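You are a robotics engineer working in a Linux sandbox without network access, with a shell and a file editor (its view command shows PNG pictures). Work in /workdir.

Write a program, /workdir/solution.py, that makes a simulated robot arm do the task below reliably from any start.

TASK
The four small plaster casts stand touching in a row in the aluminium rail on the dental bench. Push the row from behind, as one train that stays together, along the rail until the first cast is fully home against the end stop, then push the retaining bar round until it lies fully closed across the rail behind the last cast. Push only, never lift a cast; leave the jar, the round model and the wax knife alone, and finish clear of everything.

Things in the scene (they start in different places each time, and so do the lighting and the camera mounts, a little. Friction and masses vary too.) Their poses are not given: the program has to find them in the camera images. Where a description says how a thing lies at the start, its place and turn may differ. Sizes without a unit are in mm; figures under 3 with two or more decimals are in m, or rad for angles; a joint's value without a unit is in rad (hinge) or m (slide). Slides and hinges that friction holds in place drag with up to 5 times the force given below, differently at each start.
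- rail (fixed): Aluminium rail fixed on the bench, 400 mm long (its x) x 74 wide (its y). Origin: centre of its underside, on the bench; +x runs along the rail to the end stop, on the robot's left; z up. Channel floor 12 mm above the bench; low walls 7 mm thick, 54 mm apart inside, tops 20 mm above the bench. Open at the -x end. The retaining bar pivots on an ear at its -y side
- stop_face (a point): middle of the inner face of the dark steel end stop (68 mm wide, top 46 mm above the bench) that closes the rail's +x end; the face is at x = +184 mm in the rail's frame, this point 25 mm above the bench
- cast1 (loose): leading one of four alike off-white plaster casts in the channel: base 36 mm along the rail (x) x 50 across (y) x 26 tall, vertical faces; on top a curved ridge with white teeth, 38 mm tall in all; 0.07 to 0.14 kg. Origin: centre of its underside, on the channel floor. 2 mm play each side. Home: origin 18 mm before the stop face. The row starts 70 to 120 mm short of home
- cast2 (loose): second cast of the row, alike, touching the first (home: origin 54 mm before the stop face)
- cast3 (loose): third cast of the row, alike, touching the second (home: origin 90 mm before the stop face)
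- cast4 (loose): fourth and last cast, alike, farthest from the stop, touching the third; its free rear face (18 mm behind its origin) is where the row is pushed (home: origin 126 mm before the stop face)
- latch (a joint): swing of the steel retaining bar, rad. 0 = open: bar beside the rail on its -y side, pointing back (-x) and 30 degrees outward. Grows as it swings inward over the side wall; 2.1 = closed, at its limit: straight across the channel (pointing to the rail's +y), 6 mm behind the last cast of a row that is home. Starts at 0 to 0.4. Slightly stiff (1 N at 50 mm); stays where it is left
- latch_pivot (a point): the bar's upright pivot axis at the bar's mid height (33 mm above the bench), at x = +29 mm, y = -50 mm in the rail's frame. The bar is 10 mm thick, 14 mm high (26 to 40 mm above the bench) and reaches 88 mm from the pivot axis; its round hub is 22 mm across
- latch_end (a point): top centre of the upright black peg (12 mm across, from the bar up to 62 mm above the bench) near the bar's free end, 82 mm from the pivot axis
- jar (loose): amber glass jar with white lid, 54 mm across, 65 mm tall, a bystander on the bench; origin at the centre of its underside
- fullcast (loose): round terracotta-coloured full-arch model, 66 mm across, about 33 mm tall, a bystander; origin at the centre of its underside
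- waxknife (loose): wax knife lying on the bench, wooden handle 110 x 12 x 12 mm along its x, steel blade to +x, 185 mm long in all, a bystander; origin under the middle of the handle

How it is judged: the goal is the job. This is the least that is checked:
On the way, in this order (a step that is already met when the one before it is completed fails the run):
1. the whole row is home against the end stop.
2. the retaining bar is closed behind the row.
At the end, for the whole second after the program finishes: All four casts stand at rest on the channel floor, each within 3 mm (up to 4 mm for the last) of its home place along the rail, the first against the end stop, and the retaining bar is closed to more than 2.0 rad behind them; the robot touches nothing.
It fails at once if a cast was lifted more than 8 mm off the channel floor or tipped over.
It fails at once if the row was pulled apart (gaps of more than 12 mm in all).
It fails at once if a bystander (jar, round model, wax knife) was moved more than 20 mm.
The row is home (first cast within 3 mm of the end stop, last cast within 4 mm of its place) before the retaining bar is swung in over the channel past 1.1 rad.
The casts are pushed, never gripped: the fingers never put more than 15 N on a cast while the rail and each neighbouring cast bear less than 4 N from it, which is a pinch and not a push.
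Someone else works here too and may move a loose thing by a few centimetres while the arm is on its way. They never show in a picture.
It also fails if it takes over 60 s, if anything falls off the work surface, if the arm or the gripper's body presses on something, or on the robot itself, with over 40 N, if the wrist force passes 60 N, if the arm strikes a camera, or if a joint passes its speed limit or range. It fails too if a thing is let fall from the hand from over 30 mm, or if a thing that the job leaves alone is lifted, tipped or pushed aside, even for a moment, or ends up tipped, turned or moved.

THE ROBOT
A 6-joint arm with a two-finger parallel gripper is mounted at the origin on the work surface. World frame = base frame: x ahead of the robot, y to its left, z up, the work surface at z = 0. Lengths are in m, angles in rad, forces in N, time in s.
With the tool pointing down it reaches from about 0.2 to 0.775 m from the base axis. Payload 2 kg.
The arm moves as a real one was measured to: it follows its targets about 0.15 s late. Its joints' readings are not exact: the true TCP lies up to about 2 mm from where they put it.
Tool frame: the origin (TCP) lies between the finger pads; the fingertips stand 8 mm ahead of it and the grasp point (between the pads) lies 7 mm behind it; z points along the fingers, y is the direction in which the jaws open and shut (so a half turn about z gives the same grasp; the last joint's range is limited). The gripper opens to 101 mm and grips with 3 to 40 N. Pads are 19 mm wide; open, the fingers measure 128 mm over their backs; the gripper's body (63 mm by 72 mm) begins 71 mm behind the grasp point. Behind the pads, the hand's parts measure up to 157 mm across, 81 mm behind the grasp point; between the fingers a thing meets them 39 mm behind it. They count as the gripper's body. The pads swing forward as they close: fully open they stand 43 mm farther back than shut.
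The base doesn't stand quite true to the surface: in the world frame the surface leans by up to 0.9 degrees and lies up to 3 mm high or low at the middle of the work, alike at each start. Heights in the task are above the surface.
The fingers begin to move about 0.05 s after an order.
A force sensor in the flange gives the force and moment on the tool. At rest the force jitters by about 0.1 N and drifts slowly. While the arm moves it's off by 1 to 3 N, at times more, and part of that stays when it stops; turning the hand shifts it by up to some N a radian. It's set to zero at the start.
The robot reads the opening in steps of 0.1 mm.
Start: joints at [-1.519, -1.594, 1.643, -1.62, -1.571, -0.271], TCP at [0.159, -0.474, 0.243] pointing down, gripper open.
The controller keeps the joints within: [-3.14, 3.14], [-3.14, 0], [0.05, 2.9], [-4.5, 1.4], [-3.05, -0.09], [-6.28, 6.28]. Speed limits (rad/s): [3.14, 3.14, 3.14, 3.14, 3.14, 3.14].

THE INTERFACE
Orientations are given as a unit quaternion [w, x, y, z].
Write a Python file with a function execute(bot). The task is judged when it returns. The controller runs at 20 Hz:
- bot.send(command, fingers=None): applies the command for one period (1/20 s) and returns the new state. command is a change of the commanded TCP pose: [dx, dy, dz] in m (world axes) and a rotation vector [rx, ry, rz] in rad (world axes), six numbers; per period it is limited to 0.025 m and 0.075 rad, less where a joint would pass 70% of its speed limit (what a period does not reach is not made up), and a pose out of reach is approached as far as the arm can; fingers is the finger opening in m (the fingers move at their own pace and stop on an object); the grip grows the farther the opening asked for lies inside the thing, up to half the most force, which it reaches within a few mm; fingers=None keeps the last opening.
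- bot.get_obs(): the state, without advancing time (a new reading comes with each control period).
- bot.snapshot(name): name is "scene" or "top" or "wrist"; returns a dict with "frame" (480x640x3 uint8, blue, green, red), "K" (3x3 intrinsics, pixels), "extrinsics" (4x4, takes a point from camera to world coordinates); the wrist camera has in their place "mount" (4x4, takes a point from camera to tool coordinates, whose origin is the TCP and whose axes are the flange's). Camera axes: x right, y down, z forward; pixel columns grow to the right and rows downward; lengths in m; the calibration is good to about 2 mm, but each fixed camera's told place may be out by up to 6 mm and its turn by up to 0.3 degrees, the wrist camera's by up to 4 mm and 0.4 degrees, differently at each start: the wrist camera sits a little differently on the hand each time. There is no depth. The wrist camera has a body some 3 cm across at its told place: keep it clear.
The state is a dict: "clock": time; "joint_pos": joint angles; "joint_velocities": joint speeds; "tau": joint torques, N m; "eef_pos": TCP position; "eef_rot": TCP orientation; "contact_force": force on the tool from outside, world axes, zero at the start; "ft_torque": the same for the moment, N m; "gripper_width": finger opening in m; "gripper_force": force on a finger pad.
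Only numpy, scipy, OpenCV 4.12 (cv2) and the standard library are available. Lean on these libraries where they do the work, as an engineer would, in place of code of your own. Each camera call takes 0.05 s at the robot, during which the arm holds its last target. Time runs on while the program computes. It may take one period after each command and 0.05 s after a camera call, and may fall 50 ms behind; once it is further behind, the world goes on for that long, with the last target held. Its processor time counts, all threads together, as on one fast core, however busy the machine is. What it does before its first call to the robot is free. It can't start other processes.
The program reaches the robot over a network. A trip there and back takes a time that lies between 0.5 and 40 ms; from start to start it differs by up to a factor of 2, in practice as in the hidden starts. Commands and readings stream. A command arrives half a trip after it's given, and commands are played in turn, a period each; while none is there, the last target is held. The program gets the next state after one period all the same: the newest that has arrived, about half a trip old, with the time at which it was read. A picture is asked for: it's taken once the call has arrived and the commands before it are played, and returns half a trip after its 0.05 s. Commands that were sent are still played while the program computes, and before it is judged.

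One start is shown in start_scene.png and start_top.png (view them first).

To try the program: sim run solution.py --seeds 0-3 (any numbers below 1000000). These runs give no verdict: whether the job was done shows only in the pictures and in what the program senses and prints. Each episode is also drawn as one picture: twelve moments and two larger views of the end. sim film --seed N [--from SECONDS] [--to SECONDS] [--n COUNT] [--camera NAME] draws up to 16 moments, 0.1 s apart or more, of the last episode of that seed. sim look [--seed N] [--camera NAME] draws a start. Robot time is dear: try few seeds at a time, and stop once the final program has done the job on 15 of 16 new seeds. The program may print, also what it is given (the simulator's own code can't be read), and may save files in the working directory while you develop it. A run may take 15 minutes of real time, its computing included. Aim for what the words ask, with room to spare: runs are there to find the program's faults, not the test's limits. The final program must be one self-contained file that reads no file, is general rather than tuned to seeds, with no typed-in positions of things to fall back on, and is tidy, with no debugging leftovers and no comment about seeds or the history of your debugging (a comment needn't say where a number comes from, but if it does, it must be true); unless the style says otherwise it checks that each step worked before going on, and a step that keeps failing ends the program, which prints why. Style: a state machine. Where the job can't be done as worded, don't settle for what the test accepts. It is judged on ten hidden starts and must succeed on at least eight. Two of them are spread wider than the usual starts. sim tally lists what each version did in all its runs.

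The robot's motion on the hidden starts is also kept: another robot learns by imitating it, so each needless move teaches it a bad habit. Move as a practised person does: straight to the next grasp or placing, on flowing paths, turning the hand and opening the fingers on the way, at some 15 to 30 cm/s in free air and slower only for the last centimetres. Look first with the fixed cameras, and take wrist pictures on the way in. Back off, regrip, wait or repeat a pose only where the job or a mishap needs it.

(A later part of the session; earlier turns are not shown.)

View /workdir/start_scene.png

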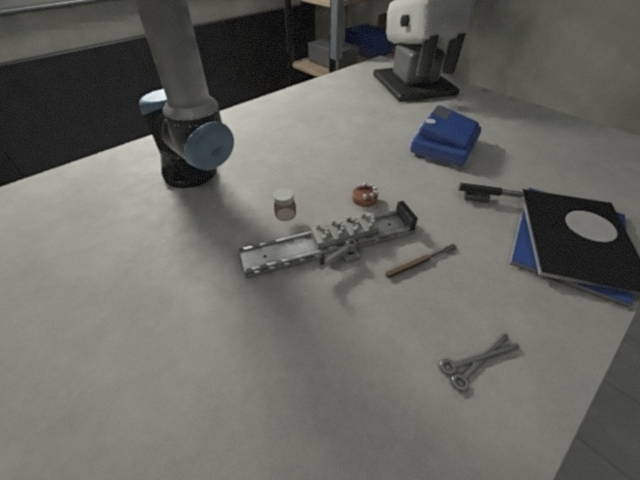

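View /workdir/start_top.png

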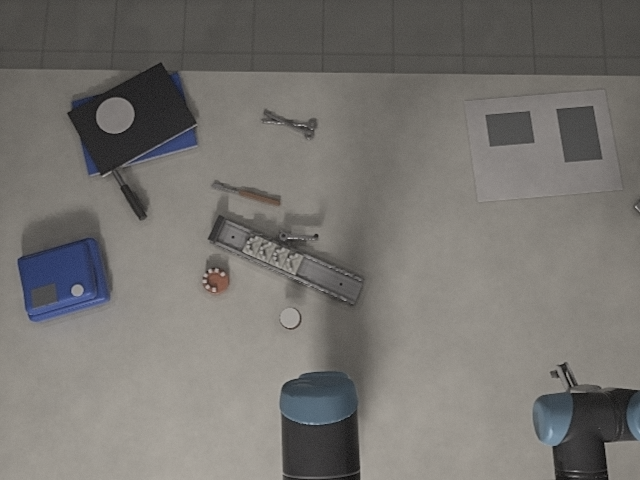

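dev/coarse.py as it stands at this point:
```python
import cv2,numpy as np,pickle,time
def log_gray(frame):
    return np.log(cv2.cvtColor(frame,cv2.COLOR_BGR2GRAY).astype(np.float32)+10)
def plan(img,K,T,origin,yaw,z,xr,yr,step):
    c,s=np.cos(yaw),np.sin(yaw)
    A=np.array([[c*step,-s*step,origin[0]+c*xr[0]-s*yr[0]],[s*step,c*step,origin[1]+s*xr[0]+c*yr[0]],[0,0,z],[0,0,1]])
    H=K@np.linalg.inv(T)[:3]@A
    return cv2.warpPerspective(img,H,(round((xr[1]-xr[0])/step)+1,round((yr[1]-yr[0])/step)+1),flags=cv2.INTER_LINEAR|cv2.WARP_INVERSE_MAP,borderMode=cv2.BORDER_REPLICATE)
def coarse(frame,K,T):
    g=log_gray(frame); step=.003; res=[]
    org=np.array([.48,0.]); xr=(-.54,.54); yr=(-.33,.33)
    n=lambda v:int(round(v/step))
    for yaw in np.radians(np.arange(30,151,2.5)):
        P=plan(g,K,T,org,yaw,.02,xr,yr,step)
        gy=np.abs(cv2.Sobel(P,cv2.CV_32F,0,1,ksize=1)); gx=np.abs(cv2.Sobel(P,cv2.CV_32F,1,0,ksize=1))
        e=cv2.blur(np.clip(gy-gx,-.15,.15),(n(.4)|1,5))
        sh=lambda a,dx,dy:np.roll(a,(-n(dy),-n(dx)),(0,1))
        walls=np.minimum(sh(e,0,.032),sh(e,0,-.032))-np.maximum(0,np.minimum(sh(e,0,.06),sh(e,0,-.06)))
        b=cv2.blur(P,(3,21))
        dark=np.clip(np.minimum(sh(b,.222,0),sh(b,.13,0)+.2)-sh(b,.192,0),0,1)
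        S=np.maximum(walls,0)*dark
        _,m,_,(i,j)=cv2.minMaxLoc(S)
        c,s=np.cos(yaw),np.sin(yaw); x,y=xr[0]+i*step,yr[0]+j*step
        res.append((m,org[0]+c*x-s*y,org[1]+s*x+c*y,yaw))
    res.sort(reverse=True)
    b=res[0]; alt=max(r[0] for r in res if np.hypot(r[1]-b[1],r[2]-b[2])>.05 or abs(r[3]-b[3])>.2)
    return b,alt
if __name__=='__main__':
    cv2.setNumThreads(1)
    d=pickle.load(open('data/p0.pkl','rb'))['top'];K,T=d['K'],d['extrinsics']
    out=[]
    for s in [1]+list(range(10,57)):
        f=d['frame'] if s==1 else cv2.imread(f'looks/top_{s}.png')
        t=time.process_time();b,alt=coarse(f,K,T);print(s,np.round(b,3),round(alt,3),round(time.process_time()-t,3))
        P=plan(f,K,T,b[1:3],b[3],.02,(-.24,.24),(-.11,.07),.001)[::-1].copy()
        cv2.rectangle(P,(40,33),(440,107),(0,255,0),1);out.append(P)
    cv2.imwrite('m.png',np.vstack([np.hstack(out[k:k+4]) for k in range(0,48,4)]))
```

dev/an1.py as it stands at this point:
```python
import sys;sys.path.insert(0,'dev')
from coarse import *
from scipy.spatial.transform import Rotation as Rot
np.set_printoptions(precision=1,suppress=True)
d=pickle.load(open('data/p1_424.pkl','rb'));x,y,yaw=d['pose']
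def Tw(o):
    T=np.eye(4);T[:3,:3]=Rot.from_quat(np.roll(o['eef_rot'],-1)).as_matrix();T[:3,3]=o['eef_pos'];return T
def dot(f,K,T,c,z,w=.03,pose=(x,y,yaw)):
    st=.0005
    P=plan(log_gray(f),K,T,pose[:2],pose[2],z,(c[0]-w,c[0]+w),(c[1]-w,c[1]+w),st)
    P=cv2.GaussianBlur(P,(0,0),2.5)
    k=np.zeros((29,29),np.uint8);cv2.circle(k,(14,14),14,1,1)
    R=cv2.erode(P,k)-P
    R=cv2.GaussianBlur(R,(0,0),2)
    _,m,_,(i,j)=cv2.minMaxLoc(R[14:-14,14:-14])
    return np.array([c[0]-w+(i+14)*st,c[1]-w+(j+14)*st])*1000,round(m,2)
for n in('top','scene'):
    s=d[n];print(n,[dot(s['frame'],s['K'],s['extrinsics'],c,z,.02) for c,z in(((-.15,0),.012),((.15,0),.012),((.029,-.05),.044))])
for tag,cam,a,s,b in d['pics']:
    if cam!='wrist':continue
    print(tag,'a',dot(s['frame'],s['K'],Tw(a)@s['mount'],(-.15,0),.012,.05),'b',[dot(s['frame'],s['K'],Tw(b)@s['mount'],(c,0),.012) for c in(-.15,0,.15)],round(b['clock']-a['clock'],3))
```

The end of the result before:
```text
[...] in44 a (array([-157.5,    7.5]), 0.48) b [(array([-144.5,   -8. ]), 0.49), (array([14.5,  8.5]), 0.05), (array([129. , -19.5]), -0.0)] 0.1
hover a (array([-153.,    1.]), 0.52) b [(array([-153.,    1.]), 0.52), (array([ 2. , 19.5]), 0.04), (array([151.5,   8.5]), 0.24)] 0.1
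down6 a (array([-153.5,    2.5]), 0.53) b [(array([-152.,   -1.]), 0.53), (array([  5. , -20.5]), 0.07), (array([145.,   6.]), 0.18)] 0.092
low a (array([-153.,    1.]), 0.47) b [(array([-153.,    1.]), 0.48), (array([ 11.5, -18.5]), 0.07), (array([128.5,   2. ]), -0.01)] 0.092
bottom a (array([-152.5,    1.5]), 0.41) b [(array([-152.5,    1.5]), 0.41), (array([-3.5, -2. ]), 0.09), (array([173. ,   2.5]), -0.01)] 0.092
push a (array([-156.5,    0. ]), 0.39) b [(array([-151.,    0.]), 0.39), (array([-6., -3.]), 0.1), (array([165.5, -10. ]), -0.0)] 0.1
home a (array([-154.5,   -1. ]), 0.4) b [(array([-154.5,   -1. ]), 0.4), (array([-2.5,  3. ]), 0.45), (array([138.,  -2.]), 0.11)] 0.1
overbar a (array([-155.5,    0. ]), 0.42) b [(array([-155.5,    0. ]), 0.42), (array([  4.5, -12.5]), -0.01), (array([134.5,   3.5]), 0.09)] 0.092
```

```bash
cd /workdir; cat > dev/an2.py <<'E'
exec(open('dev/an1.py').read().split("for n in")[0])
def strip(f,K,T,pose,z):
    P=plan(f,K,T,pose[:2],pose[2],z,(-.2,.2),(-.022,.022),.001).astype(np.float32)+10
    L=np.log(P); w=((L[...,2]+L[...,1])/2-L[...,0]).mean(0)
    g=cv2.GaussianBlur(L.mean(2),(0,0),1);t=np.abs(np.gradient(g,axis=1)).mean(0)
    im=np.full((130,401,3),255,np.uint8);im[:45]=np.clip(P*1.4,0,255)
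    cv2.polylines(im,[np.c_[np.arange(401),100-(w-np.median(w[20:80]))*400].astype(np.int32)],0,(0,0,255))
    cv2.polylines(im,[np.c_[np.arange(401),128-t*600].astype(np.int32)],0,(255,0,0))
    return im
out=[]
for tag,cam,a,s,b in d['pics']:
    if cam=='wrist':out.append(strip(s['frame'],s['K'],Tw(a)@s['mount'],(x,y,yaw),.038))
K,T=d['top']['K'],d['top']['extrinsics']
for s in range(10,43):
    f=cv2.imread(f'looks/top_{s}.png');b,_=coarse(f,K,T);out.append(strip(f,K,T,b[1:],.038))
cv2.imwrite('m.png',np.vstack([np.hstack(out[k:k+4]) for k in range(0,44,4)]))
E
python3 dev/an2.py
```

View /workdir/m.png

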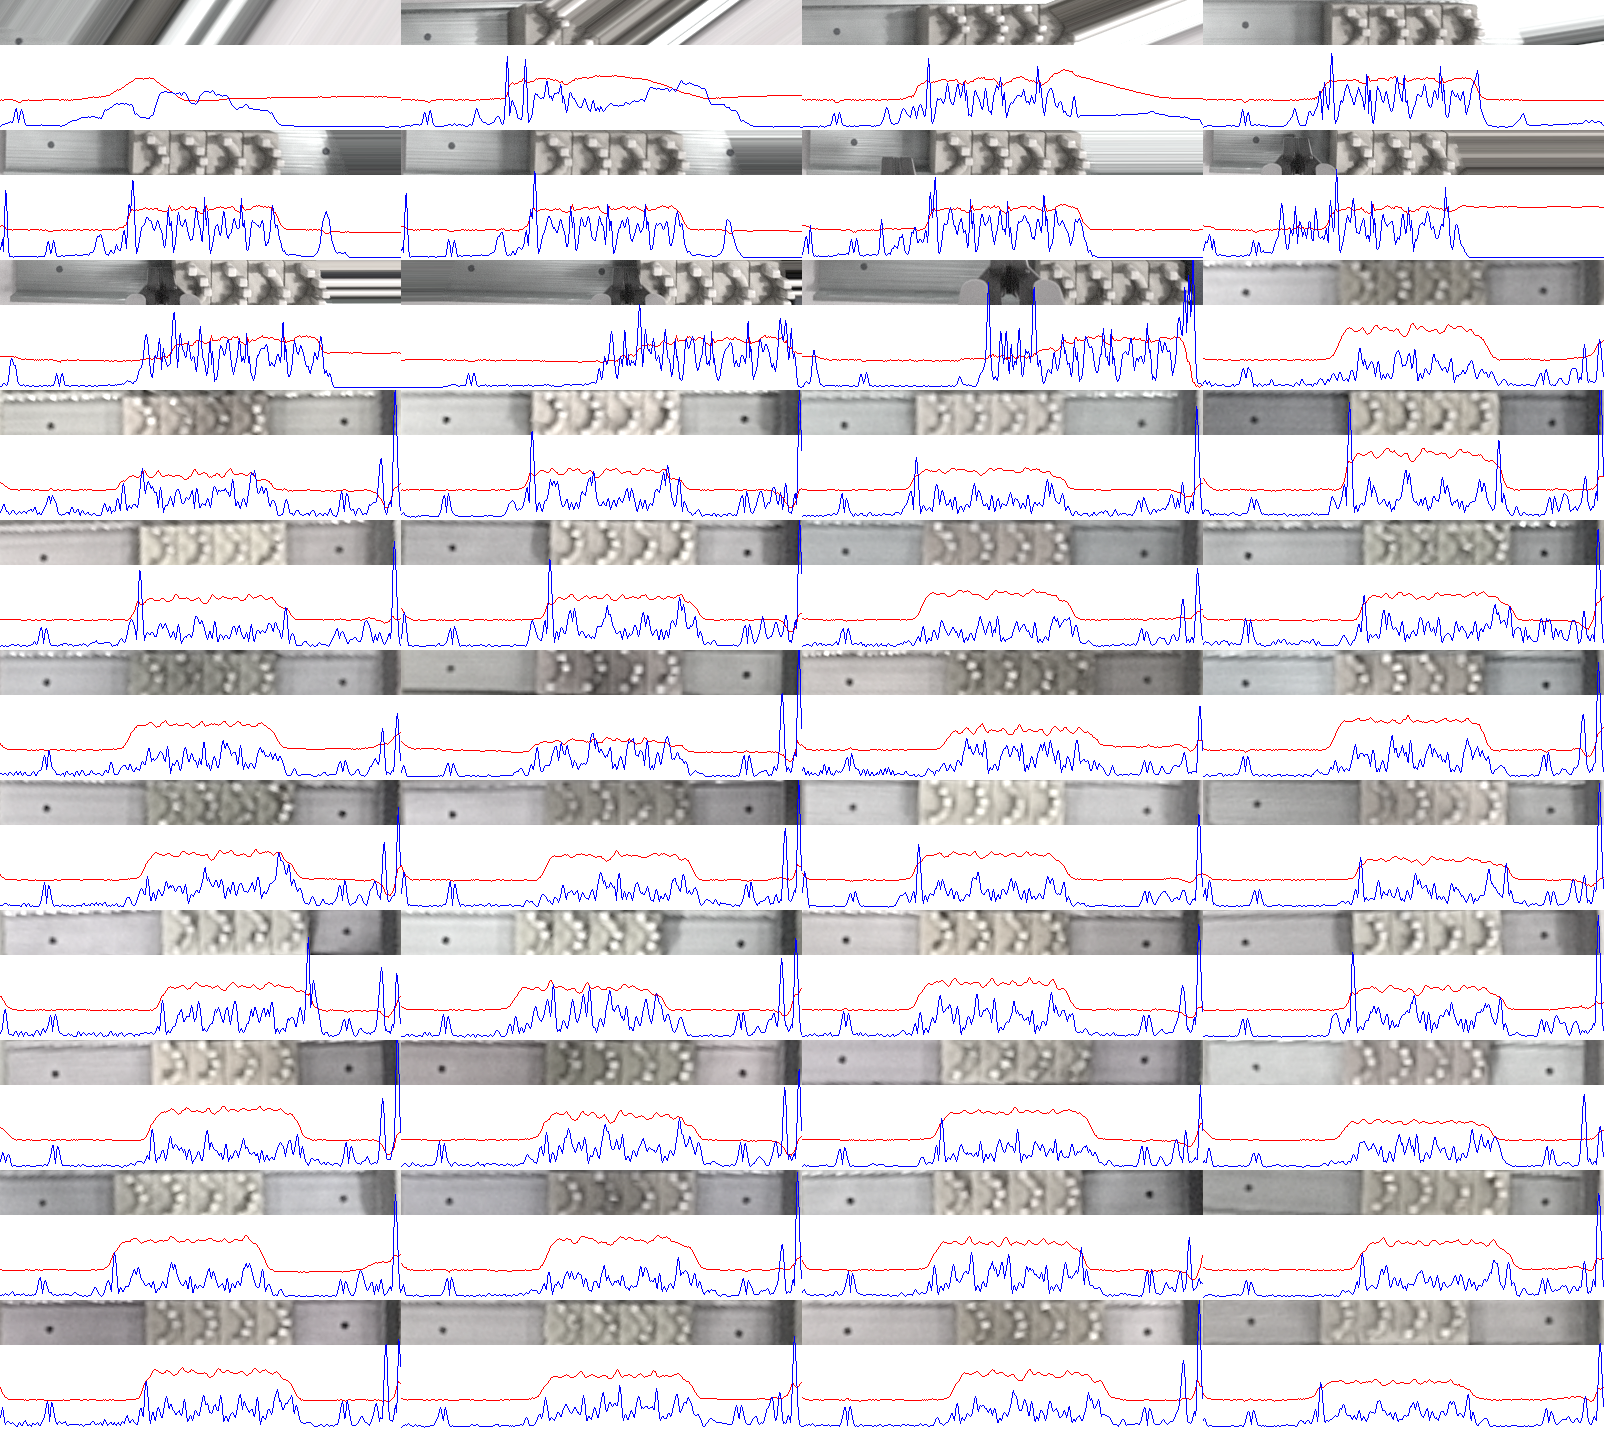

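```bash
cd /workdir; cat > solution.py <<'E'
"""Push a row of four casts home along a rail, then swing the retaining bar shut behind it.

The shut fingers are the pusher. A fixed camera finds the rail, the row and the bar; a wrist
picture on the way in corrects the rail and the row. Each push ends on a rise in force and is
then checked in a wrist picture.

Lengths are in m. Points are in the rail's frame unless they are called world.
"""
from dataclasses import dataclass, replace

import cv2
import numpy as np
from scipy.interpolate import BSpline
from scipy.spatial.transform import Rotation

# The rail and what is on it.
FLOOR_Z = 0.012
CAST_TOP_Z = 0.038
HOME_REAR_X = 0.040                  # rear face of the last cast when the row is home
REAR_SCREW, MID_SCREW, FRONT_SCREW = (-0.150, 0.0), (0.0, 0.0), (0.150, 0.0)
PIVOT = np.array([0.029, -0.050])
PIN_TOP_Z = 0.044
BAR_TOP_Z = 0.040
BAR_HALF_WIDTH = 0.005
BAR_OPEN_HEADING = np.radians(210)   # the bar's heading falls as its angle grows
BAR_CLOSED = 2.1
PEG_RADIUS, PEG_TOP_Z = 0.082, 0.062

# The pusher: the shut fingers, with their backs facing along the rail.
TIP_AHEAD = 0.008                    # fingertips ahead of the TCP
PUSHER_HALF = np.array([0.0125, 0.0095])

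# Fingertip heights, and the circle about the pivot on which the bar is pushed.
PUSH_Z, SWING_Z, HOP_Z, GATE_Z, CLEAR_Z = 0.022, 0.029, 0.066, 0.085, 0.110
SWING_RADIUS = 0.050
GATE_BEHIND = 0.065                  # the wrist picture is taken this far behind the row

# Motion and force.
PERIOD = 0.05
CRUISE, NEAR, PUSHING, TOUCHING, CREEP = 0.28, 0.16, 0.10, 0.06, 0.012
ACCEL, PUSH_ACCEL, TURN_RATE = 0.7, 0.25, 1.3
STOP_RISE = 4.0                      # N above the sliding force: a hard stop
BLOCKED = 15.0                       # N: more than sliding ever needs
TRIES = 3


class StepFailed(Exception):
    """A step did not work; `resume` is the state from which it can be tried again."""

    def __init__(self, reason, resume):
        super().__init__(reason)
        self.resume = resume


def unit(heading):
    return np.stack([np.cos(heading), np.sin(heading)], axis=-1)


@dataclass(frozen=True)
class Rail:
    """The rail's pose on the bench."""
    x: float
    y: float
    yaw: float

    @property
    def turn(self):
        return Rotation.from_euler("z", self.yaw).as_matrix()

    def to_world(self, points):
        return np.asarray(points) @ self.turn.T + [self.x, self.y, 0.0]

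    def from_world(self, points):
        return (np.asarray(points) - [self.x, self.y, 0.0]) @ self.turn

    def shifted(self, dx, dy, dyaw=0.0):
        x, y, _ = self.to_world([dx, dy, 0.0])
        return replace(self, x=x, y=y, yaw=self.yaw + dyaw)


# ---------------------------------------------------------------- seeing

class View:
    """One picture and its camera. Brightness is logarithmic, so shading only adds to it."""

    def __init__(self, frame, intrinsics, camera_to_world):
        self.projection = intrinsics @ np.linalg.inv(camera_to_world)[:3]
        blue, green, red = cv2.split(cv2.log(frame.astype(np.float32) + 10))
        self.light = (blue + green + red) / 3
        self.warmth = (red + green) / 2 - blue

    def plan(self, layer, rail, z, xs, ys):
        """The layer seen from straight above at height z, on an even grid (rows are y)."""
        corner = rail.to_world([xs[0], ys[0], z])
        axes = rail.turn[:, :2] * [xs[1] - xs[0], ys[1] - ys[0]]
        grid_to_world = np.vstack([np.column_stack([axes, corner]), [0, 0, 1]])
        return cv2.warpPerspective(layer, self.projection @ grid_to_world, (len(xs), len(ys)),
                                   flags=cv2.INTER_LINEAR | cv2.WARP_INVERSE_MAP,
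                                   borderMode=cv2.BORDER_REPLICATE)

    def light_at(self, rail, xy, z):
        """Brightness at a two-dimensional array of points at height z."""
        world = rail.to_world(np.dstack([xy, np.full(xy.shape[:2], z)]))
        pixels = world @ self.projection[:, :3].T + self.projection[:, 3]
        pixels = (pixels[..., :2] / pixels[..., 2:]).astype(np.float32)
        return cv2.remap(self.light, pixels, None, cv2.INTER_LINEAR,
                         borderMode=cv2.BORDER_REPLICATE)


def search_rail(view):
    """Rough rail pose within the arm's reach: two long walls with a dark stop at the left end."""
    step = 0.003
    xs, ys = np.arange(-0.54, 0.54, step), np.arange(-0.33, 0.33, step)

    def at(image, dx, dy):
        return np.roll(image, (-round(dy / step), -round(dx / step)), (0, 1))

    found = []
    for yaw in np.radians(np.arange(25, 156, 2.5)):
        window = Rail(0.48, 0.0, yaw)
        light = view.plan(view.light, window, 0.020, xs, ys)
        across = np.abs(cv2.Sobel(light, cv2.CV_32F, 0, 1, ksize=1))
        along = np.abs(cv2.Sobel(light, cv2.CV_32F, 1, 0, ksize=1))
        lines = cv2.blur(np.clip(across - along, -0.15, 0.15), (round(0.4 / step), 5))
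        walls = np.minimum(at(lines, 0, 0.032), at(lines, 0, -0.032))
        clutter = np.minimum(at(lines, 0, 0.060), at(lines, 0, -0.060)).clip(0)
        band = cv2.blur(light, (3, 21))
        stop = np.minimum(at(band, 0.222, 0), at(band, 0.130, 0) + 0.2) - at(band, 0.192, 0)
        _, score, _, (col, row) = cv2.minMaxLoc((walls - clutter).clip(0) * stop.clip(0, 1))
        found.append((score, window.shifted(xs[col], ys[row])))
    return max(found, key=lambda item: item[0])[1]


def find_dot(view, rail, place, z, reach):
    """Centre of a dark dot, some 7 mm across, within `reach` of its place; None if there is none."""
    step, ring = 0.0005, 14
    offsets = np.arange(-reach - ring * step, reach + ring * step, step)
    light = view.plan(view.light, rail, z, place[0] + offsets, place[1] + offsets)
    light = cv2.GaussianBlur(light, (0, 0), 2.5)
    circle = cv2.circle(np.zeros((2 * ring + 1,) * 2, np.uint8), (ring, ring), ring, 1)
    depth = cv2.GaussianBlur(cv2.erode(light, circle) - light, (0, 0), 2)[ring:-ring, ring:-ring]
    _, best, _, (col, row) = cv2.minMaxLoc(depth)
    if best < 0.12:
        return None
    blobs = cv2.connectedComponents((depth > 0.6 * best).astype(np.uint8))[1]
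    rows, cols = np.nonzero(blobs == blobs[row, col])
    return np.array(place) + offsets[ring] + step * np.array([cols.mean(), rows.mean()])


def fit_rail(view, rail, landmarks, reach, need):
    """Correct the rail's pose from its dark dots, given as (place, height), best first.

    The first pair seen the right distance apart gives place and turn. If `need` is 1, a
    single dot will do and gives the place alone. None if too few are seen.
    """
    seen = [(np.array(place), find_dot(view, rail, place, z, reach)) for place, z in landmarks]
    seen = [(place, dot) for place, dot in seen if dot is not None]
    for i, (place, dot) in enumerate(seen):
        for other_place, other_dot in seen[i + 1:]:
            ratio = complex(*(other_dot - dot)) / complex(*(other_place - place))
            if abs(abs(ratio) - 1) < 0.04:
                return rail.shifted(*dot, np.angle(ratio)).shifted(*-place)
    if need == 1 and seen:
        place, dot = seen[0]
        return rail.shifted(*(dot - place))
    return None


def find_row(view, rail, x_range, y_range=(-0.020, 0.020)):
    """x of the row's rear face, where cool aluminium gives way to warm plaster; None if unseen."""
    step, span = 0.001, 25
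    xs = np.arange(x_range[0] - span * step, x_range[1] + span * step, step)
    warmth = view.plan(view.warmth, rail, CAST_TOP_Z, xs, np.arange(*y_range, step)).mean(axis=0)
    rise = np.correlate(warmth, np.repeat([-1.0, 1.0], span) / span)
    best = rise.argmax()
    if rise[best] < 0.012 or best in (0, len(rise) - 1):
        return None
    return xs[best + span] - step / 2


def find_bar(view, rail, widest):
    """The bar's angle, up to `widest`, from its two top edges and its dark peg; None if unseen."""
    angles = np.arange(-0.05, widest, 0.01)
    along = unit(BAR_OPEN_HEADING - angles)[:, None]
    across = unit(BAR_OPEN_HEADING - angles + np.pi / 2)[:, None]
    middle = PIVOT + along * np.arange(0.018, 0.066, 0.002)[:, None]
    peg = PIVOT + along * PEG_RADIUS
    around = unit(np.linspace(0, 2 * np.pi, 16, endpoint=False))

    def stripe(offset):
        return view.light_at(rail, middle + across * offset, BAR_TOP_Z)

    def circle(radius):
        return np.median(view.light_at(rail, peg + around * radius, PEG_TOP_Z), axis=1)

    edges = sum(np.abs(np.median(stripe(side + 0.0015) - stripe(side - 0.0015), axis=1))
                for side in (-BAR_HALF_WIDTH, BAR_HALF_WIDTH))
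    score = edges + circle(0.009) - circle(0.003)
    return angles[score.argmax()] if score.max() > 0.25 else None


# ---------------------------------------------------------------- moving

def spline(controls):
    """Dense points on a smooth curve from the first control point to the last."""
    degree = min(3, len(controls) - 1)
    knots = np.pad(np.linspace(0, 1, len(controls) - degree + 1), degree, mode="edge")
    return BSpline(knots, np.array(controls), degree)(np.linspace(0, 1, 300))


def arc_length(points):
    return np.r_[0, np.cumsum(np.linalg.norm(np.diff(points, axis=0), axis=1))]


def pace(points, limit, start_speed, end_speed, accel):
    """Distance along the points at each period, within the speed limit and the acceleration."""
    s = arc_length(points)
    bend = np.linalg.norm(np.gradient(np.gradient(points, s, axis=0), s, axis=0), axis=1)
    squared = np.minimum(np.square(limit), accel / (bend + 1e-6))
    squared[0], squared[-1] = start_speed ** 2, end_speed ** 2
    speed = np.sqrt((squared + 2 * accel * np.abs(s[:, None] - s)).min(axis=1))
    times = np.r_[0, np.cumsum(2 * np.diff(s) / (speed[1:] + speed[:-1]))]
    periods = max(1, round(times[-1] / PERIOD))
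    return np.interp(np.linspace(0, times[-1], periods + 1)[1:], times, s)


def rotation_of(state):
    return Rotation.from_quat(state["eef_rot"], scalar_first=True)


class Arm:
    """Streams targets for the fingertips (world frame, hand pointing down) and takes pictures."""

    def __init__(self, bot):
        self.bot = bot
        self.state = bot.get_obs()
        self.target = self.tip
        self.rotation = rotation_of(self.state)
        self.velocity = np.zeros(3)
        self.forces = []

    @property
    def tip(self):
        return self.state["eef_pos"] - np.array([0, 0, TIP_AHEAD])

    def step(self, target, rotation=None):
        rotation = self.rotation if rotation is None else rotation
        move = target - self.target
        turn = (rotation * self.rotation.inv()).as_rotvec()
        self.state = self.bot.send(np.r_[move, turn], 0.0)
        self.target, self.rotation, self.velocity = target, rotation, move / PERIOD
        self.forces.append(np.array(self.state["contact_force"]))

    def steps(self, points, limit, end_speed=0.0, accel=ACCEL, rotation=None):
        """Go along the points, turning the hand on the way; yields the distance after each period."""
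        s = arc_length(points)
        start = self.rotation
        turn = np.zeros(3) if rotation is None else (rotation * start.inv()).as_rotvec()
        limit = np.minimum(limit, TURN_RATE * s[-1] / (1.5 * np.linalg.norm(turn) + 1e-6))
        for distance in pace(points, limit, np.linalg.norm(self.velocity), end_speed, accel):
            share = distance / s[-1]
            self.step(np.array([np.interp(distance, s, axis) for axis in points.T]),
                      Rotation.from_rotvec(turn * share ** 2 * (3 - 2 * share)) * start)
            yield distance

    def glide(self, controls, limit, end_speed=0.0, rotation=None):
        """A free move on a smooth curve from the present target."""
        for _ in self.steps(spline([self.target, *controls]), limit, end_speed, ACCEL, rotation):
            pass
        if end_speed == 0:
            self.velocity = np.zeros(3)

    def push(self, points, creep_length):
        """Push along the points, creeping over the last stretch, until something stops the fingers.

        Returns where the fingertips were stopped, or None if nothing stopped them.
        """
        s = arc_length(points)
        creep_from = s[-1] - creep_length
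        limit = np.select([s >= creep_from, s < 0.015], [CREEP, TOUCHING], PUSHING)
        free = np.median(self.forces[-5:], axis=0)
        loads = [0.0] * 8
        for distance in self.steps(points, limit, CREEP, PUSH_ACCEL):
            load = (free - self.forces[-1]) @ self.velocity / np.linalg.norm(self.velocity)
            sliding = max(0.0, np.median(loads[-8:-1]))
            loads.append(load)
            if load > BLOCKED or (distance > creep_from and load > sliding + STOP_RISE):
                stopped_at = self.tip
                self.step(stopped_at)
                self.velocity = np.zeros(3)
                return stopped_at
        return None

    def fixed_view(self, name):
        shot = self.bot.snapshot(name)
        return View(shot["frame"], shot["K"], shot["extrinsics"])

    def wrist_view(self):
        """A wrist picture, placed where the hand was when the camera call's period began."""
        before = self.bot.get_obs()
        shot = self.bot.snapshot("wrist")
        self.state = after = self.bot.get_obs()
        share = 1 - PERIOD / max(after["clock"] - before["clock"], PERIOD)
        turn = (rotation_of(after) * rotation_of(before).inv()).as_rotvec()
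        tool = np.eye(4)
        tool[:3, :3] = (Rotation.from_rotvec(share * turn) * rotation_of(before)).as_matrix()
        tool[:3, 3] = before["eef_pos"] + share * (after["eef_pos"] - before["eef_pos"])
        return View(shot["frame"], shot["K"], tool @ shot["mount"])


def swing_heading(bar_angle, gap=0.0):
    """Heading from the pivot at which the pusher, on its circle, is `gap` behind the bar."""
    heading = BAR_OPEN_HEADING - bar_angle
    standoff = BAR_HALF_WIDTH + PUSHER_HALF @ np.abs(unit(heading + np.pi / 2)) + gap
    return heading + np.arcsin(standoff / SWING_RADIUS)


def swing_point(heading, z=SWING_Z):
    return np.r_[PIVOT + SWING_RADIUS * unit(heading), z]


# ---------------------------------------------------------------- the job

class Job:
    """The state machine. Each state is a method that returns the next state, or None at the end."""

    def __init__(self, bot):
        self.arm = Arm(bot)
        self.cameras = ["top", "scene", "top"]
        self.rail = None
        self.row_rear = None
        self.bar_angle = None
        self.stopped_at = None

    def run(self):
        state, failures = self.look, {}
        while state is not None:
            try:
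                state = state()
            except StepFailed as failure:
                failures[failure.resume] = failures.get(failure.resume, 0) + 1
                if failures[failure.resume] >= TRIES:
                    self.rise_clear()
                    print(f"Giving up in {state.__name__}: {failure}")
                    return
                print(f"Trying again after {state.__name__}: {failure}")
                state = failure.resume
        print("Done: the row is home and the bar is closed behind it.")

    @property
    def here(self):
        return self.rail.from_world(self.arm.target)

    @property
    def contact_x(self):
        """x of the pusher's centre when it touches the row."""
        return self.row_rear - PUSHER_HALF[0]

    def glide(self, controls, limit, end_speed=0.0, rotation=None):
        self.arm.glide(self.rail.to_world(controls), limit, end_speed, rotation)

    def rise_clear(self):
        """Ease back from whatever was pushed and rise above everything."""
        if self.rail is not None and self.here[2] < GATE_Z:
            x, y, z = self.here
            self.glide([(x - 0.010, y, z), (x - 0.015, y, z + 0.025), (x - 0.020, y, CLEAR_Z)], NEAR)

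    def look(self):
        """Find the rail, the row and the bar with a fixed camera."""
        view = self.arm.fixed_view(self.cameras.pop(0))
        landmarks = [(REAR_SCREW, FLOOR_Z), (FRONT_SCREW, FLOOR_Z), (PIVOT, PIN_TOP_Z)]
        rail = fit_rail(view, search_rail(view), landmarks, reach=0.018, need=2)
        if rail is None:
            raise StepFailed("the rail is not seen", self.look)
        self.row_rear = find_row(view, rail, (-0.140, 0.045))
        self.bar_angle = find_bar(view, rail, widest=0.8)
        if self.row_rear is None or self.bar_angle is None:
            raise StepFailed("the row or the bar is not seen", self.look)
        self.rail = rail
        return self.approach

    def approach(self):
        """Fly to the gate above and behind the row, shutting the fingers and turning the hand."""
        gate = np.array([self.contact_x - GATE_BEHIND, 0.0, GATE_Z])
        camera_on_bar_side = Rotation.from_euler("xz", [np.pi, self.rail.yaw - np.pi / 2])
        self.glide([gate + [-0.035, 0.0, 0.065], gate], CRUISE, NEAR, camera_on_bar_side)
        return self.aim

    def back_off(self):
        """After a mishap, return to the gate."""
        x, y, z = self.here
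        gate_x = min(x - 0.020, self.contact_x - GATE_BEHIND)
        self.glide([(x - 0.015, y, z), (gate_x, 0.0, GATE_Z), (gate_x, 0.0, CLEAR_Z)], NEAR)
        return self.aim

    def aim(self):
        """Correct the rail's place, and find the row anew in case it has been moved."""
        view = self.arm.wrist_view()
        rail = fit_rail(view, self.rail, [(REAR_SCREW, FLOOR_Z)], reach=0.024, need=1)
        if rail is None:
            raise StepFailed("the wrist camera does not see the rail", self.back_off)
        row_rear = find_row(view, rail, (-0.150, 0.050))
        if row_rear is None:
            raise StepFailed("the wrist camera does not see the row", self.back_off)
        if self.arm.state["gripper_width"] > 0.004:
            raise StepFailed("the fingers are not shut", self.back_off)
        self.rail, self.row_rear = rail, row_rear
        return self.land

    def land(self):
        """Come down well behind the row and level out towards its rear face."""
        onward = self.rail.from_world(self.arm.target + 0.15 * self.arm.velocity + [0, 0, -0.002])
        self.glide([onward, (self.contact_x - 0.050, 0.0, PUSH_Z), (self.contact_x - 0.006, 0.0, PUSH_Z)],
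                   NEAR, TOUCHING)
        return self.push_row

    def push_row(self):
        """Push the row along the channel until the end stop is felt."""
        doubt = 0.008
        end = (HOME_REAR_X - PUSHER_HALF[0] + doubt, 0.0, PUSH_Z)
        self.stopped_at = self.arm.push(self.rail.to_world(spline([self.here, end])), 2 * doubt)
        self.row_rear = self.rail.from_world(self.arm.tip)[0] + PUSHER_HALF[0]
        if self.stopped_at is None:
            raise StepFailed("the end stop was not felt", self.back_off)
        if self.row_rear < HOME_REAR_X - 1.5 * doubt:
            raise StepFailed("the row is stuck short of home", self.back_off)
        return self.check_row

    def check_row(self):
        """See that the row is home, then let the touch fix the rail's place along its length."""
        view = self.arm.wrist_view()
        rail = self.rail_by_screws(view)
        row_rear = rail and find_row(view, rail, (0.010, 0.060), (-0.023, -0.014))
        if row_rear is None or abs(row_rear - HOME_REAR_X) > 0.004:
            raise StepFailed("the row is not seen at home", self.back_off)
        touched_x = rail.from_world(self.stopped_at)[0] + PUSHER_HALF[0]
        self.rail = rail.shifted(touched_x - HOME_REAR_X, 0.0)
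        return self.reach_bar

    def rail_by_screws(self, view):
        return fit_rail(view, self.rail, [(MID_SCREW, FLOOR_Z), (REAR_SCREW, FLOOR_Z)], reach=0.012, need=1)

    def reach_bar(self):
        """Hop over the bar, between its hub and its peg, and come down on its outer side."""
        x, y, z = self.here
        behind = swing_heading(self.bar_angle, gap=0.015)
        take_off = [(x - 0.010, y, z + 0.002), (x - 0.016, y, HOP_Z)] if z < HOP_Z else []
        self.glide([*take_off, swing_point(behind, HOP_Z), swing_point(behind, 0.045), swing_point(behind),
                    swing_point(swing_heading(self.bar_angle, gap=0.005))], NEAR, TOUCHING)
        return self.swing_bar

    def swing_bar(self):
        """Push the bar round its pivot until its limit is felt."""
        doubt = 0.005
        start, closed = swing_heading(self.bar_angle, gap=0.005), swing_heading(BAR_CLOSED)
        arc = [swing_point(heading) for heading in np.linspace(start, closed - doubt / SWING_RADIUS, 300)]
        self.stopped_at = self.arm.push(self.rail.to_world(arc), 1.6 * doubt)
        return self.withdraw

    def withdraw(self):
        self.rise_clear()
        return self.check_bar

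    def check_bar(self):
        """See that the bar is closed, having felt its limit."""
        view = self.arm.wrist_view()
        rail = self.rail_by_screws(view)
        angle = rail and find_bar(view, rail, widest=BAR_CLOSED + 0.06)
        if angle is None:
            raise StepFailed("the bar is not seen", self.withdraw)
        self.bar_angle = min(angle, BAR_CLOSED)
        if angle < BAR_CLOSED - 0.07:
            raise StepFailed(f"the bar stands at {angle:.2f} rad", self.reach_bar)
        return None


def execute(bot):
    Job(bot).run()
E
cat > dev/off1.py <<'E'
import sys;sys.path.insert(0,'.')
from solution import *
import pickle,time
np.set_printoptions(precision=3,suppress=True)
d=pickle.load(open('data/p1_424.pkl','rb'));K,T=d['top']['K'],d['top']['extrinsics']
def draw(f,v,rail,rear,ang,z=None):
    f=f.copy()
    def px(p):
        q=v.projection@np.r_[rail.to_world(p),1];return q[:2]/q[2]
    c=px([0,-.02,.02]);S=3 if z is None else z
    M=np.array([[S,0,240-S*c[0]],[0,S,130-S*c[1]]]);g=cv2.warpAffine(f,M,(480,260),flags=cv2.INTER_CUBIC);g=cv2.convertScaleAbs(g,alpha=1.3)
    P=lambda p:tuple(int(round(a)) for a in M@np.r_[px(p),1])
    for s in(-.15,.15):cv2.circle(g,P([s,0,.012]),8,(0,255,0))
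    if rear is not None:cv2.line(g,P([rear,-.025,.038]),P([rear,.025,.038]),(0,0,255))
    if ang is not None:cv2.circle(g,P(np.r_[PIVOT+.082*unit(BAR_OPEN_HEADING-ang),.062]),11,(255,255,0))
    return g
L=[(REAR_SCREW, FLOOR_Z), (FRONT_SCREW, FLOOR_Z), (PIVOT, PIN_TOP_Z)]
if __name__=='__main__':
  out=[]
  for s in [1]+list(range(10,57)):
    f=d['top']['frame'] if s==1 else cv2.imread(f'looks/top_{s}.png')
    t=time.process_time();v=View(f,K,T);r0=search_rail(v);r=fit_rail(v,r0,L,.018,2);rear=find_row(v,r,(-.14,.045));ang=find_bar(v,r,.8)
    print(s,r0.from_world([r.x,r.y,0])[:2]*1000,round(np.degrees(r.yaw-r0.yaw),1),rear,ang,[find_dot(v,r,p,z,.01)*1000 for p,z in L[1:]],round(time.process_time()-t,3))
    out.append(draw(f,v,r,rear,ang))
  cv2.imwrite('m.png',np.vstack([np.hstack(out[k:k+4]) for k in range(0,32,4)]))
  s=d['scene'];v=View(s['frame'],s['K'],s['extrinsics']);r0=search_rail(v);print('scene',r0,fit_rail(v,r0,L,.018,2))
  v=View(d['top']['frame'],K,T);r=fit_rail(v,search_rail(v),L,.018,2);print(r)
  for tag,cam,a,s,b in d['pics']:
    if cam!='wrist' or tag.startswith('in2'):continue
    M=np.eye(4);M[:3,:3]=rotation_of(a).as_matrix();M[:3,3]=a['eef_pos']*.55+b['eef_pos']*.45
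    v=View(s['frame'],s['K'],M@s['mount']);r1=fit_rail(v,r,[(REAR_SCREW,FLOOR_Z)],.024,1)
    if tag=='home':r1=fit_rail(v,r1,[(MID_SCREW,FLOOR_Z),(REAR_SCREW,FLOOR_Z)],.012,1)
    print(tag,r1,find_row(v,r1,(-.15,.05)),find_row(v,r1,(.01,.06),(-.023,-.014)),find_bar(v,r1,2.16))
E
python3 dev/off1.py
```

View /workdir/m.png

```text
1 [6.494 0.031] 0.5 -0.06949999999999992 0.3000000000000001 [array([150.815,   0.054]), array([ 28.545, -50.318])] 0.091
10 [-7.253  2.924] -0.4 -0.05749999999999991 0.11000000000000003 [array([152.64 ,  -0.035]), array([ 29.558, -50.442])] 0.091
11 [-3.074  7.374] -0.8 -0.07649999999999993 0.4200000000000001 [array([148.667,   0.   ]), array([ 27.902, -49.826])] 0.078
12 [-5.     1.984] -0.1 -0.06849999999999992 0.2900000000000001 [array([153.442,  -0.058]), array([ 29.5  , -50.167])] 0.077
13 [-8.569  5.358] -0.3 -0.08149999999999993 0.10000000000000002 [array([152.595,   0.036]), array([ 29.595, -50.464])] 0.073
14 [-5.052  2.581] 0.5 -0.05249999999999991 0.19000000000000006 [array([153.278,   0.033]), array([ 29.689, -50.344])] 0.08
15 [-7.08   6.806] -1.6 -0.05849999999999991 0.14 [array([150.966,  -0.023]), array([ 28.558, -50.558])] 0.08
16 [-1.178  2.142] 0.9 -0.05349999999999991 0.39000000000000007 [array([150.14 ,   0.035]), array([ 28.75 , -50.146])] 0.079
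17 [-9.281  4.471] 0.4 -0.07149999999999992 0.07000000000000002 [array([153.878,   0.   ]), array([ 30.682, -50.455])] 0.079
18 [-6.506  5.685] -0.5 -0.03449999999999989 0.05000000000000002 [array([151.,   0.]), array([ 29.222, -50.033])] 0.073
19 [-4.66   5.607] -0.0 -0.06649999999999992 0.030000000000000013 [array([151.209,  -0.012]), array([ 29.25 , -50.354])] 0.072
20 [-3.033 -4.873] 1.2 -0.06449999999999992 0.22000000000000008 [array([151.114,   0.   ]), array([ 27.778, -50.033])] 0.074
21 [-5.446  4.006] -0.4 -0.05149999999999991 0.17000000000000004 [array([152.778,  -0.033]), array([ 29.512, -50.791])] 0.075
22 [-11.559   6.41 ] 0.3 -0.05649999999999991 0.13000000000000006 [array([155.93,   0.  ]), array([ 32.602, -50.943])] 0.077
23 [-3.408  3.561] 1.1 -0.05249999999999991 0.010000000000000009 [array([151.442,  -0.058]), array([ 28.523, -49.466])] 0.071
24 [-3.303  3.265] -1.1 -0.05249999999999991 0.2700000000000001 [array([151.534,  -0.023]), array([ 29.435, -50.75 ])] 0.074
25 [-2.452  0.334] 0.7 -0.08449999999999994 0.15000000000000002 [array([149.36 ,   0.035]), array([ 28.36 , -49.535])] 0.074
26 [-1.036 -0.068] 1.2 -0.0444999999999999 0.13000000000000006 [array([148.5,   0. ]), array([ 27.   , -49.167])] 0.071
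27 [-2.323 -2.668] -1.8 -0.037499999999999895 0.2900000000000001 [array([149.5,   0. ]), array([ 27.717, -50.076])] 0.071
28 [-6.582  0.892] 0.7 -0.08049999999999993 0.08000000000000003 [array([150.595,  -0.036]), array([ 29.278, -50.533])] 0.072
29 [-9.801  3.519] 0.7 -0.07449999999999993 0.3800000000000001 [array([155.57,   0.  ]), array([ 32.477, -50.966])] 0.069
30 [-10.007   2.996] -1.3 -0.0444999999999999 0.05000000000000002 [array([154.25,   0.  ]), array([ 31.5  , -50.378])] 0.073
31 [-0.084  2.783] -1.1 -0.049499999999999905 0.3700000000000001 [array([148.5,   0. ]), array([ 27.222, -50.467])] 0.071
32 [-9.792  2.632] 0.8 -0.048499999999999904 0.22000000000000008 [array([156.209,   0.012]), array([ 32.5 , -50.75])] 0.07
33 [-13.602   4.241] 0.1 -0.05249999999999991 0.13000000000000006 [array([157.356,  -0.067]), array([ 33.419, -51.407])] 0.069
34 [-1.418  0.437] 0.8 -0.059499999999999914 0.06000000000000001 [array([148.558,  -0.058]), array([ 27.156, -49.511])] 0.07
35 [-11.562   4.937] -0.9 -0.07549999999999993 0.25000000000000006 [array([156.,   0.]), array([ 32.535, -50.64 ])] 0.067
36 [-5.443  3.612] -0.2 -0.049499999999999905 0.3800000000000001 [array([152.209,  -0.012]), array([ 29.033, -50.222])] 0.069
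37 [-5.786  3.108] 1.3 -0.06549999999999992 0.18000000000000005 [array([154.534,  -0.023]), array([ 31.622, -51.   ])] 0.074
38 [-7.103 -3.214] 2.7 -0.03549999999999989 0.22000000000000008 [array([152.25,   0.  ]), array([ 30.033, -49.722])] 0.069
39 [-0.762  0.933] -0.7 -0.05549999999999991 0.3700000000000001 [array([150.477,   0.034]), array([ 28.25 , -49.646])] 0.088
40 [-9.01  6.22] 0.7 -0.048499999999999904 0.05000000000000002 [array([151.318,  -0.045]), array([ 29.57, -50.5 ])] 0.085
41 [-8.751  3.923] 0.2 -0.039499999999999896 0.09000000000000001 [array([155.167,   0.   ]), array([ 31.455, -50.682])] 0.078
42 [-5.751 -7.962] -0.2 -0.08049999999999993 0.3100000000000001 [array([152.942,   0.058]), array([ 28.976, -50.75 ])] 0.085
43 [-3.21   1.739] 0.1 -0.05149999999999991 0.19000000000000006 [array([156.405,   0.036]), array([ 32.318, -50.523])] 0.079
44 [-1.018  1.804] 0.9 -0.07449999999999993 0.07000000000000002 [array([151.942,   0.058]), array([ 29.663, -50.214])] 0.072
45 [-8.215  4.209] -0.5 -0.05549999999999991 0.010000000000000009 [array([154.5,   0. ]), array([ 31.524, -51.25 ])] 0.077
46 [-3.636  1.455] 1.3 -0.03549999999999989 0.10000000000000002 [array([151.442,   0.058]), array([ 29.5 , -50.25])] 0.075
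47 [-14.314  -5.17 ] 1.1 -0.03549999999999989 0.22000000000000008 [array([155.5,   0. ]), array([ 31.965, -50.36 ])] 0.082
48 [-9.718  5.807] 0.1 -0.048499999999999904 -0.009999999999999995 [array([154.878,   0.   ]), array([ 31.466, -50.477])] 0.089
49 [-8.53   1.198] 1.9 -0.050499999999999906 0.3400000000000001 [array([152.5,   0. ]), array([ 31.035, -50.64 ])] 0.093
50 [-9.504  5.109] -0.4 -0.07149999999999992 0.12000000000000004 [array([157.25,   0.  ]), array([ 33.455, -51.318])] 0.092
51 [-4.854  2.563] 1.5 -0.0444999999999999 0.32000000000000006 [array([150.5,   0. ]), array([ 28.25 , -50.146])] 0.096
52 [-3.05  -5.452] 0.5 -0.05749999999999991 0.22000000000000008 [array([151.558,  -0.058]), array([ 28.291, -50.512])] 0.091
53 [-4.54   1.401] 1.3 -0.07649999999999993 0.13000000000000006 [array([154.534,  -0.023]), array([ 31.16 , -50.213])] 0.077
54 [-2.575  0.495] 1.8 -0.07949999999999993 0.3100000000000001 [array([151.209,   0.012]), array([ 28.93, -49.5 ])] 0.07
55 [-8.156  5.808] -0.4 -0.060499999999999915 0.19000000000000006 [array([150.378,   0.   ]), array([ 28.422, -49.211])] 0.07
56 [-0.967  3.181] -0.3 -0.05549999999999991 0.14 [array([150.5,   0. ]), array([ 28.966, -49.977])] 0.069
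scene Rail(x=np.float64(0.42117087113520607), y=np.float64(0.11850794740020447), yaw=np.float64(1.9634954084936207)) Rail(x=np.float64(0.4259073684599398), y=np.float64(0.10470706564398845), yaw=np.float64(1.9345274630677727))
Rail(x=np.float64(0.4215863610010059), y=np.float64(0.11654359643483081), yaw=np.float64(1.9289552444856477))
in32 Rail(x=np.float64(0.42721302492442753), y=np.float64(0.1057901773640002), yaw=np.float64(1.9289552444856477)) -0.0814999999999999 None 1.8600000000000003
in38 Rail(x=np.float64(0.4240088246320808), y=np.float64(0.1065058342362071), yaw=np.float64(1.9289552444856477)) -0.0774999999999999 0.05649999999999994 0.24000000000000005
in44 Rail(x=np.float64(0.42272173025492865), y=np.float64(0.10709182746509575), yaw=np.float64(1.9289552444856477)) -0.0734999999999999 None 0.26000000000000006
hover Rail(x=np.float64(0.42273122009495484), y=np.float64(0.10666094951264225), yaw=np.float64(1.9289552444856477)) -0.0694999999999999 None 0.32000000000000006
down6 Rail(x=np.float64(0.4226996575060452), y=np.float64(0.10688336138570458), yaw=np.float64(1.9289552444856477)) -0.0694999999999999 None 0.33000000000000007
low Rail(x=np.float64(0.42273122009495484), y=np.float64(0.10666094951264225), yaw=np.float64(1.9289552444856477)) -0.0704999999999999 None 0.32000000000000006
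bottom Rail(x=np.float64(0.4222534583534185), y=np.float64(0.10691655217802988), yaw=np.float64(1.9289552444856477)) -0.0714999999999999 None 0.3000000000000001
push Rail(x=np.float64(0.4238470849955486), y=np.float64(0.10622477993770256), yaw=np.float64(1.9289552444856477)) -0.02049999999999985 None 0.2800000000000001
home Rail(x=np.float64(0.4220316361396585), y=np.float64(0.10726271952106221), yaw=np.float64(1.9439592704616784)) 0.0385000000000002 0.03149999999999996 1.9700000000000004
overbar Rail(x=np.float64(0.42459942614284624), y=np.float64(0.10492796152459664), yaw=np.float64(1.9289552444856477)) 0.04650000000000021 0.03749999999999996 1.7300000000000002
```

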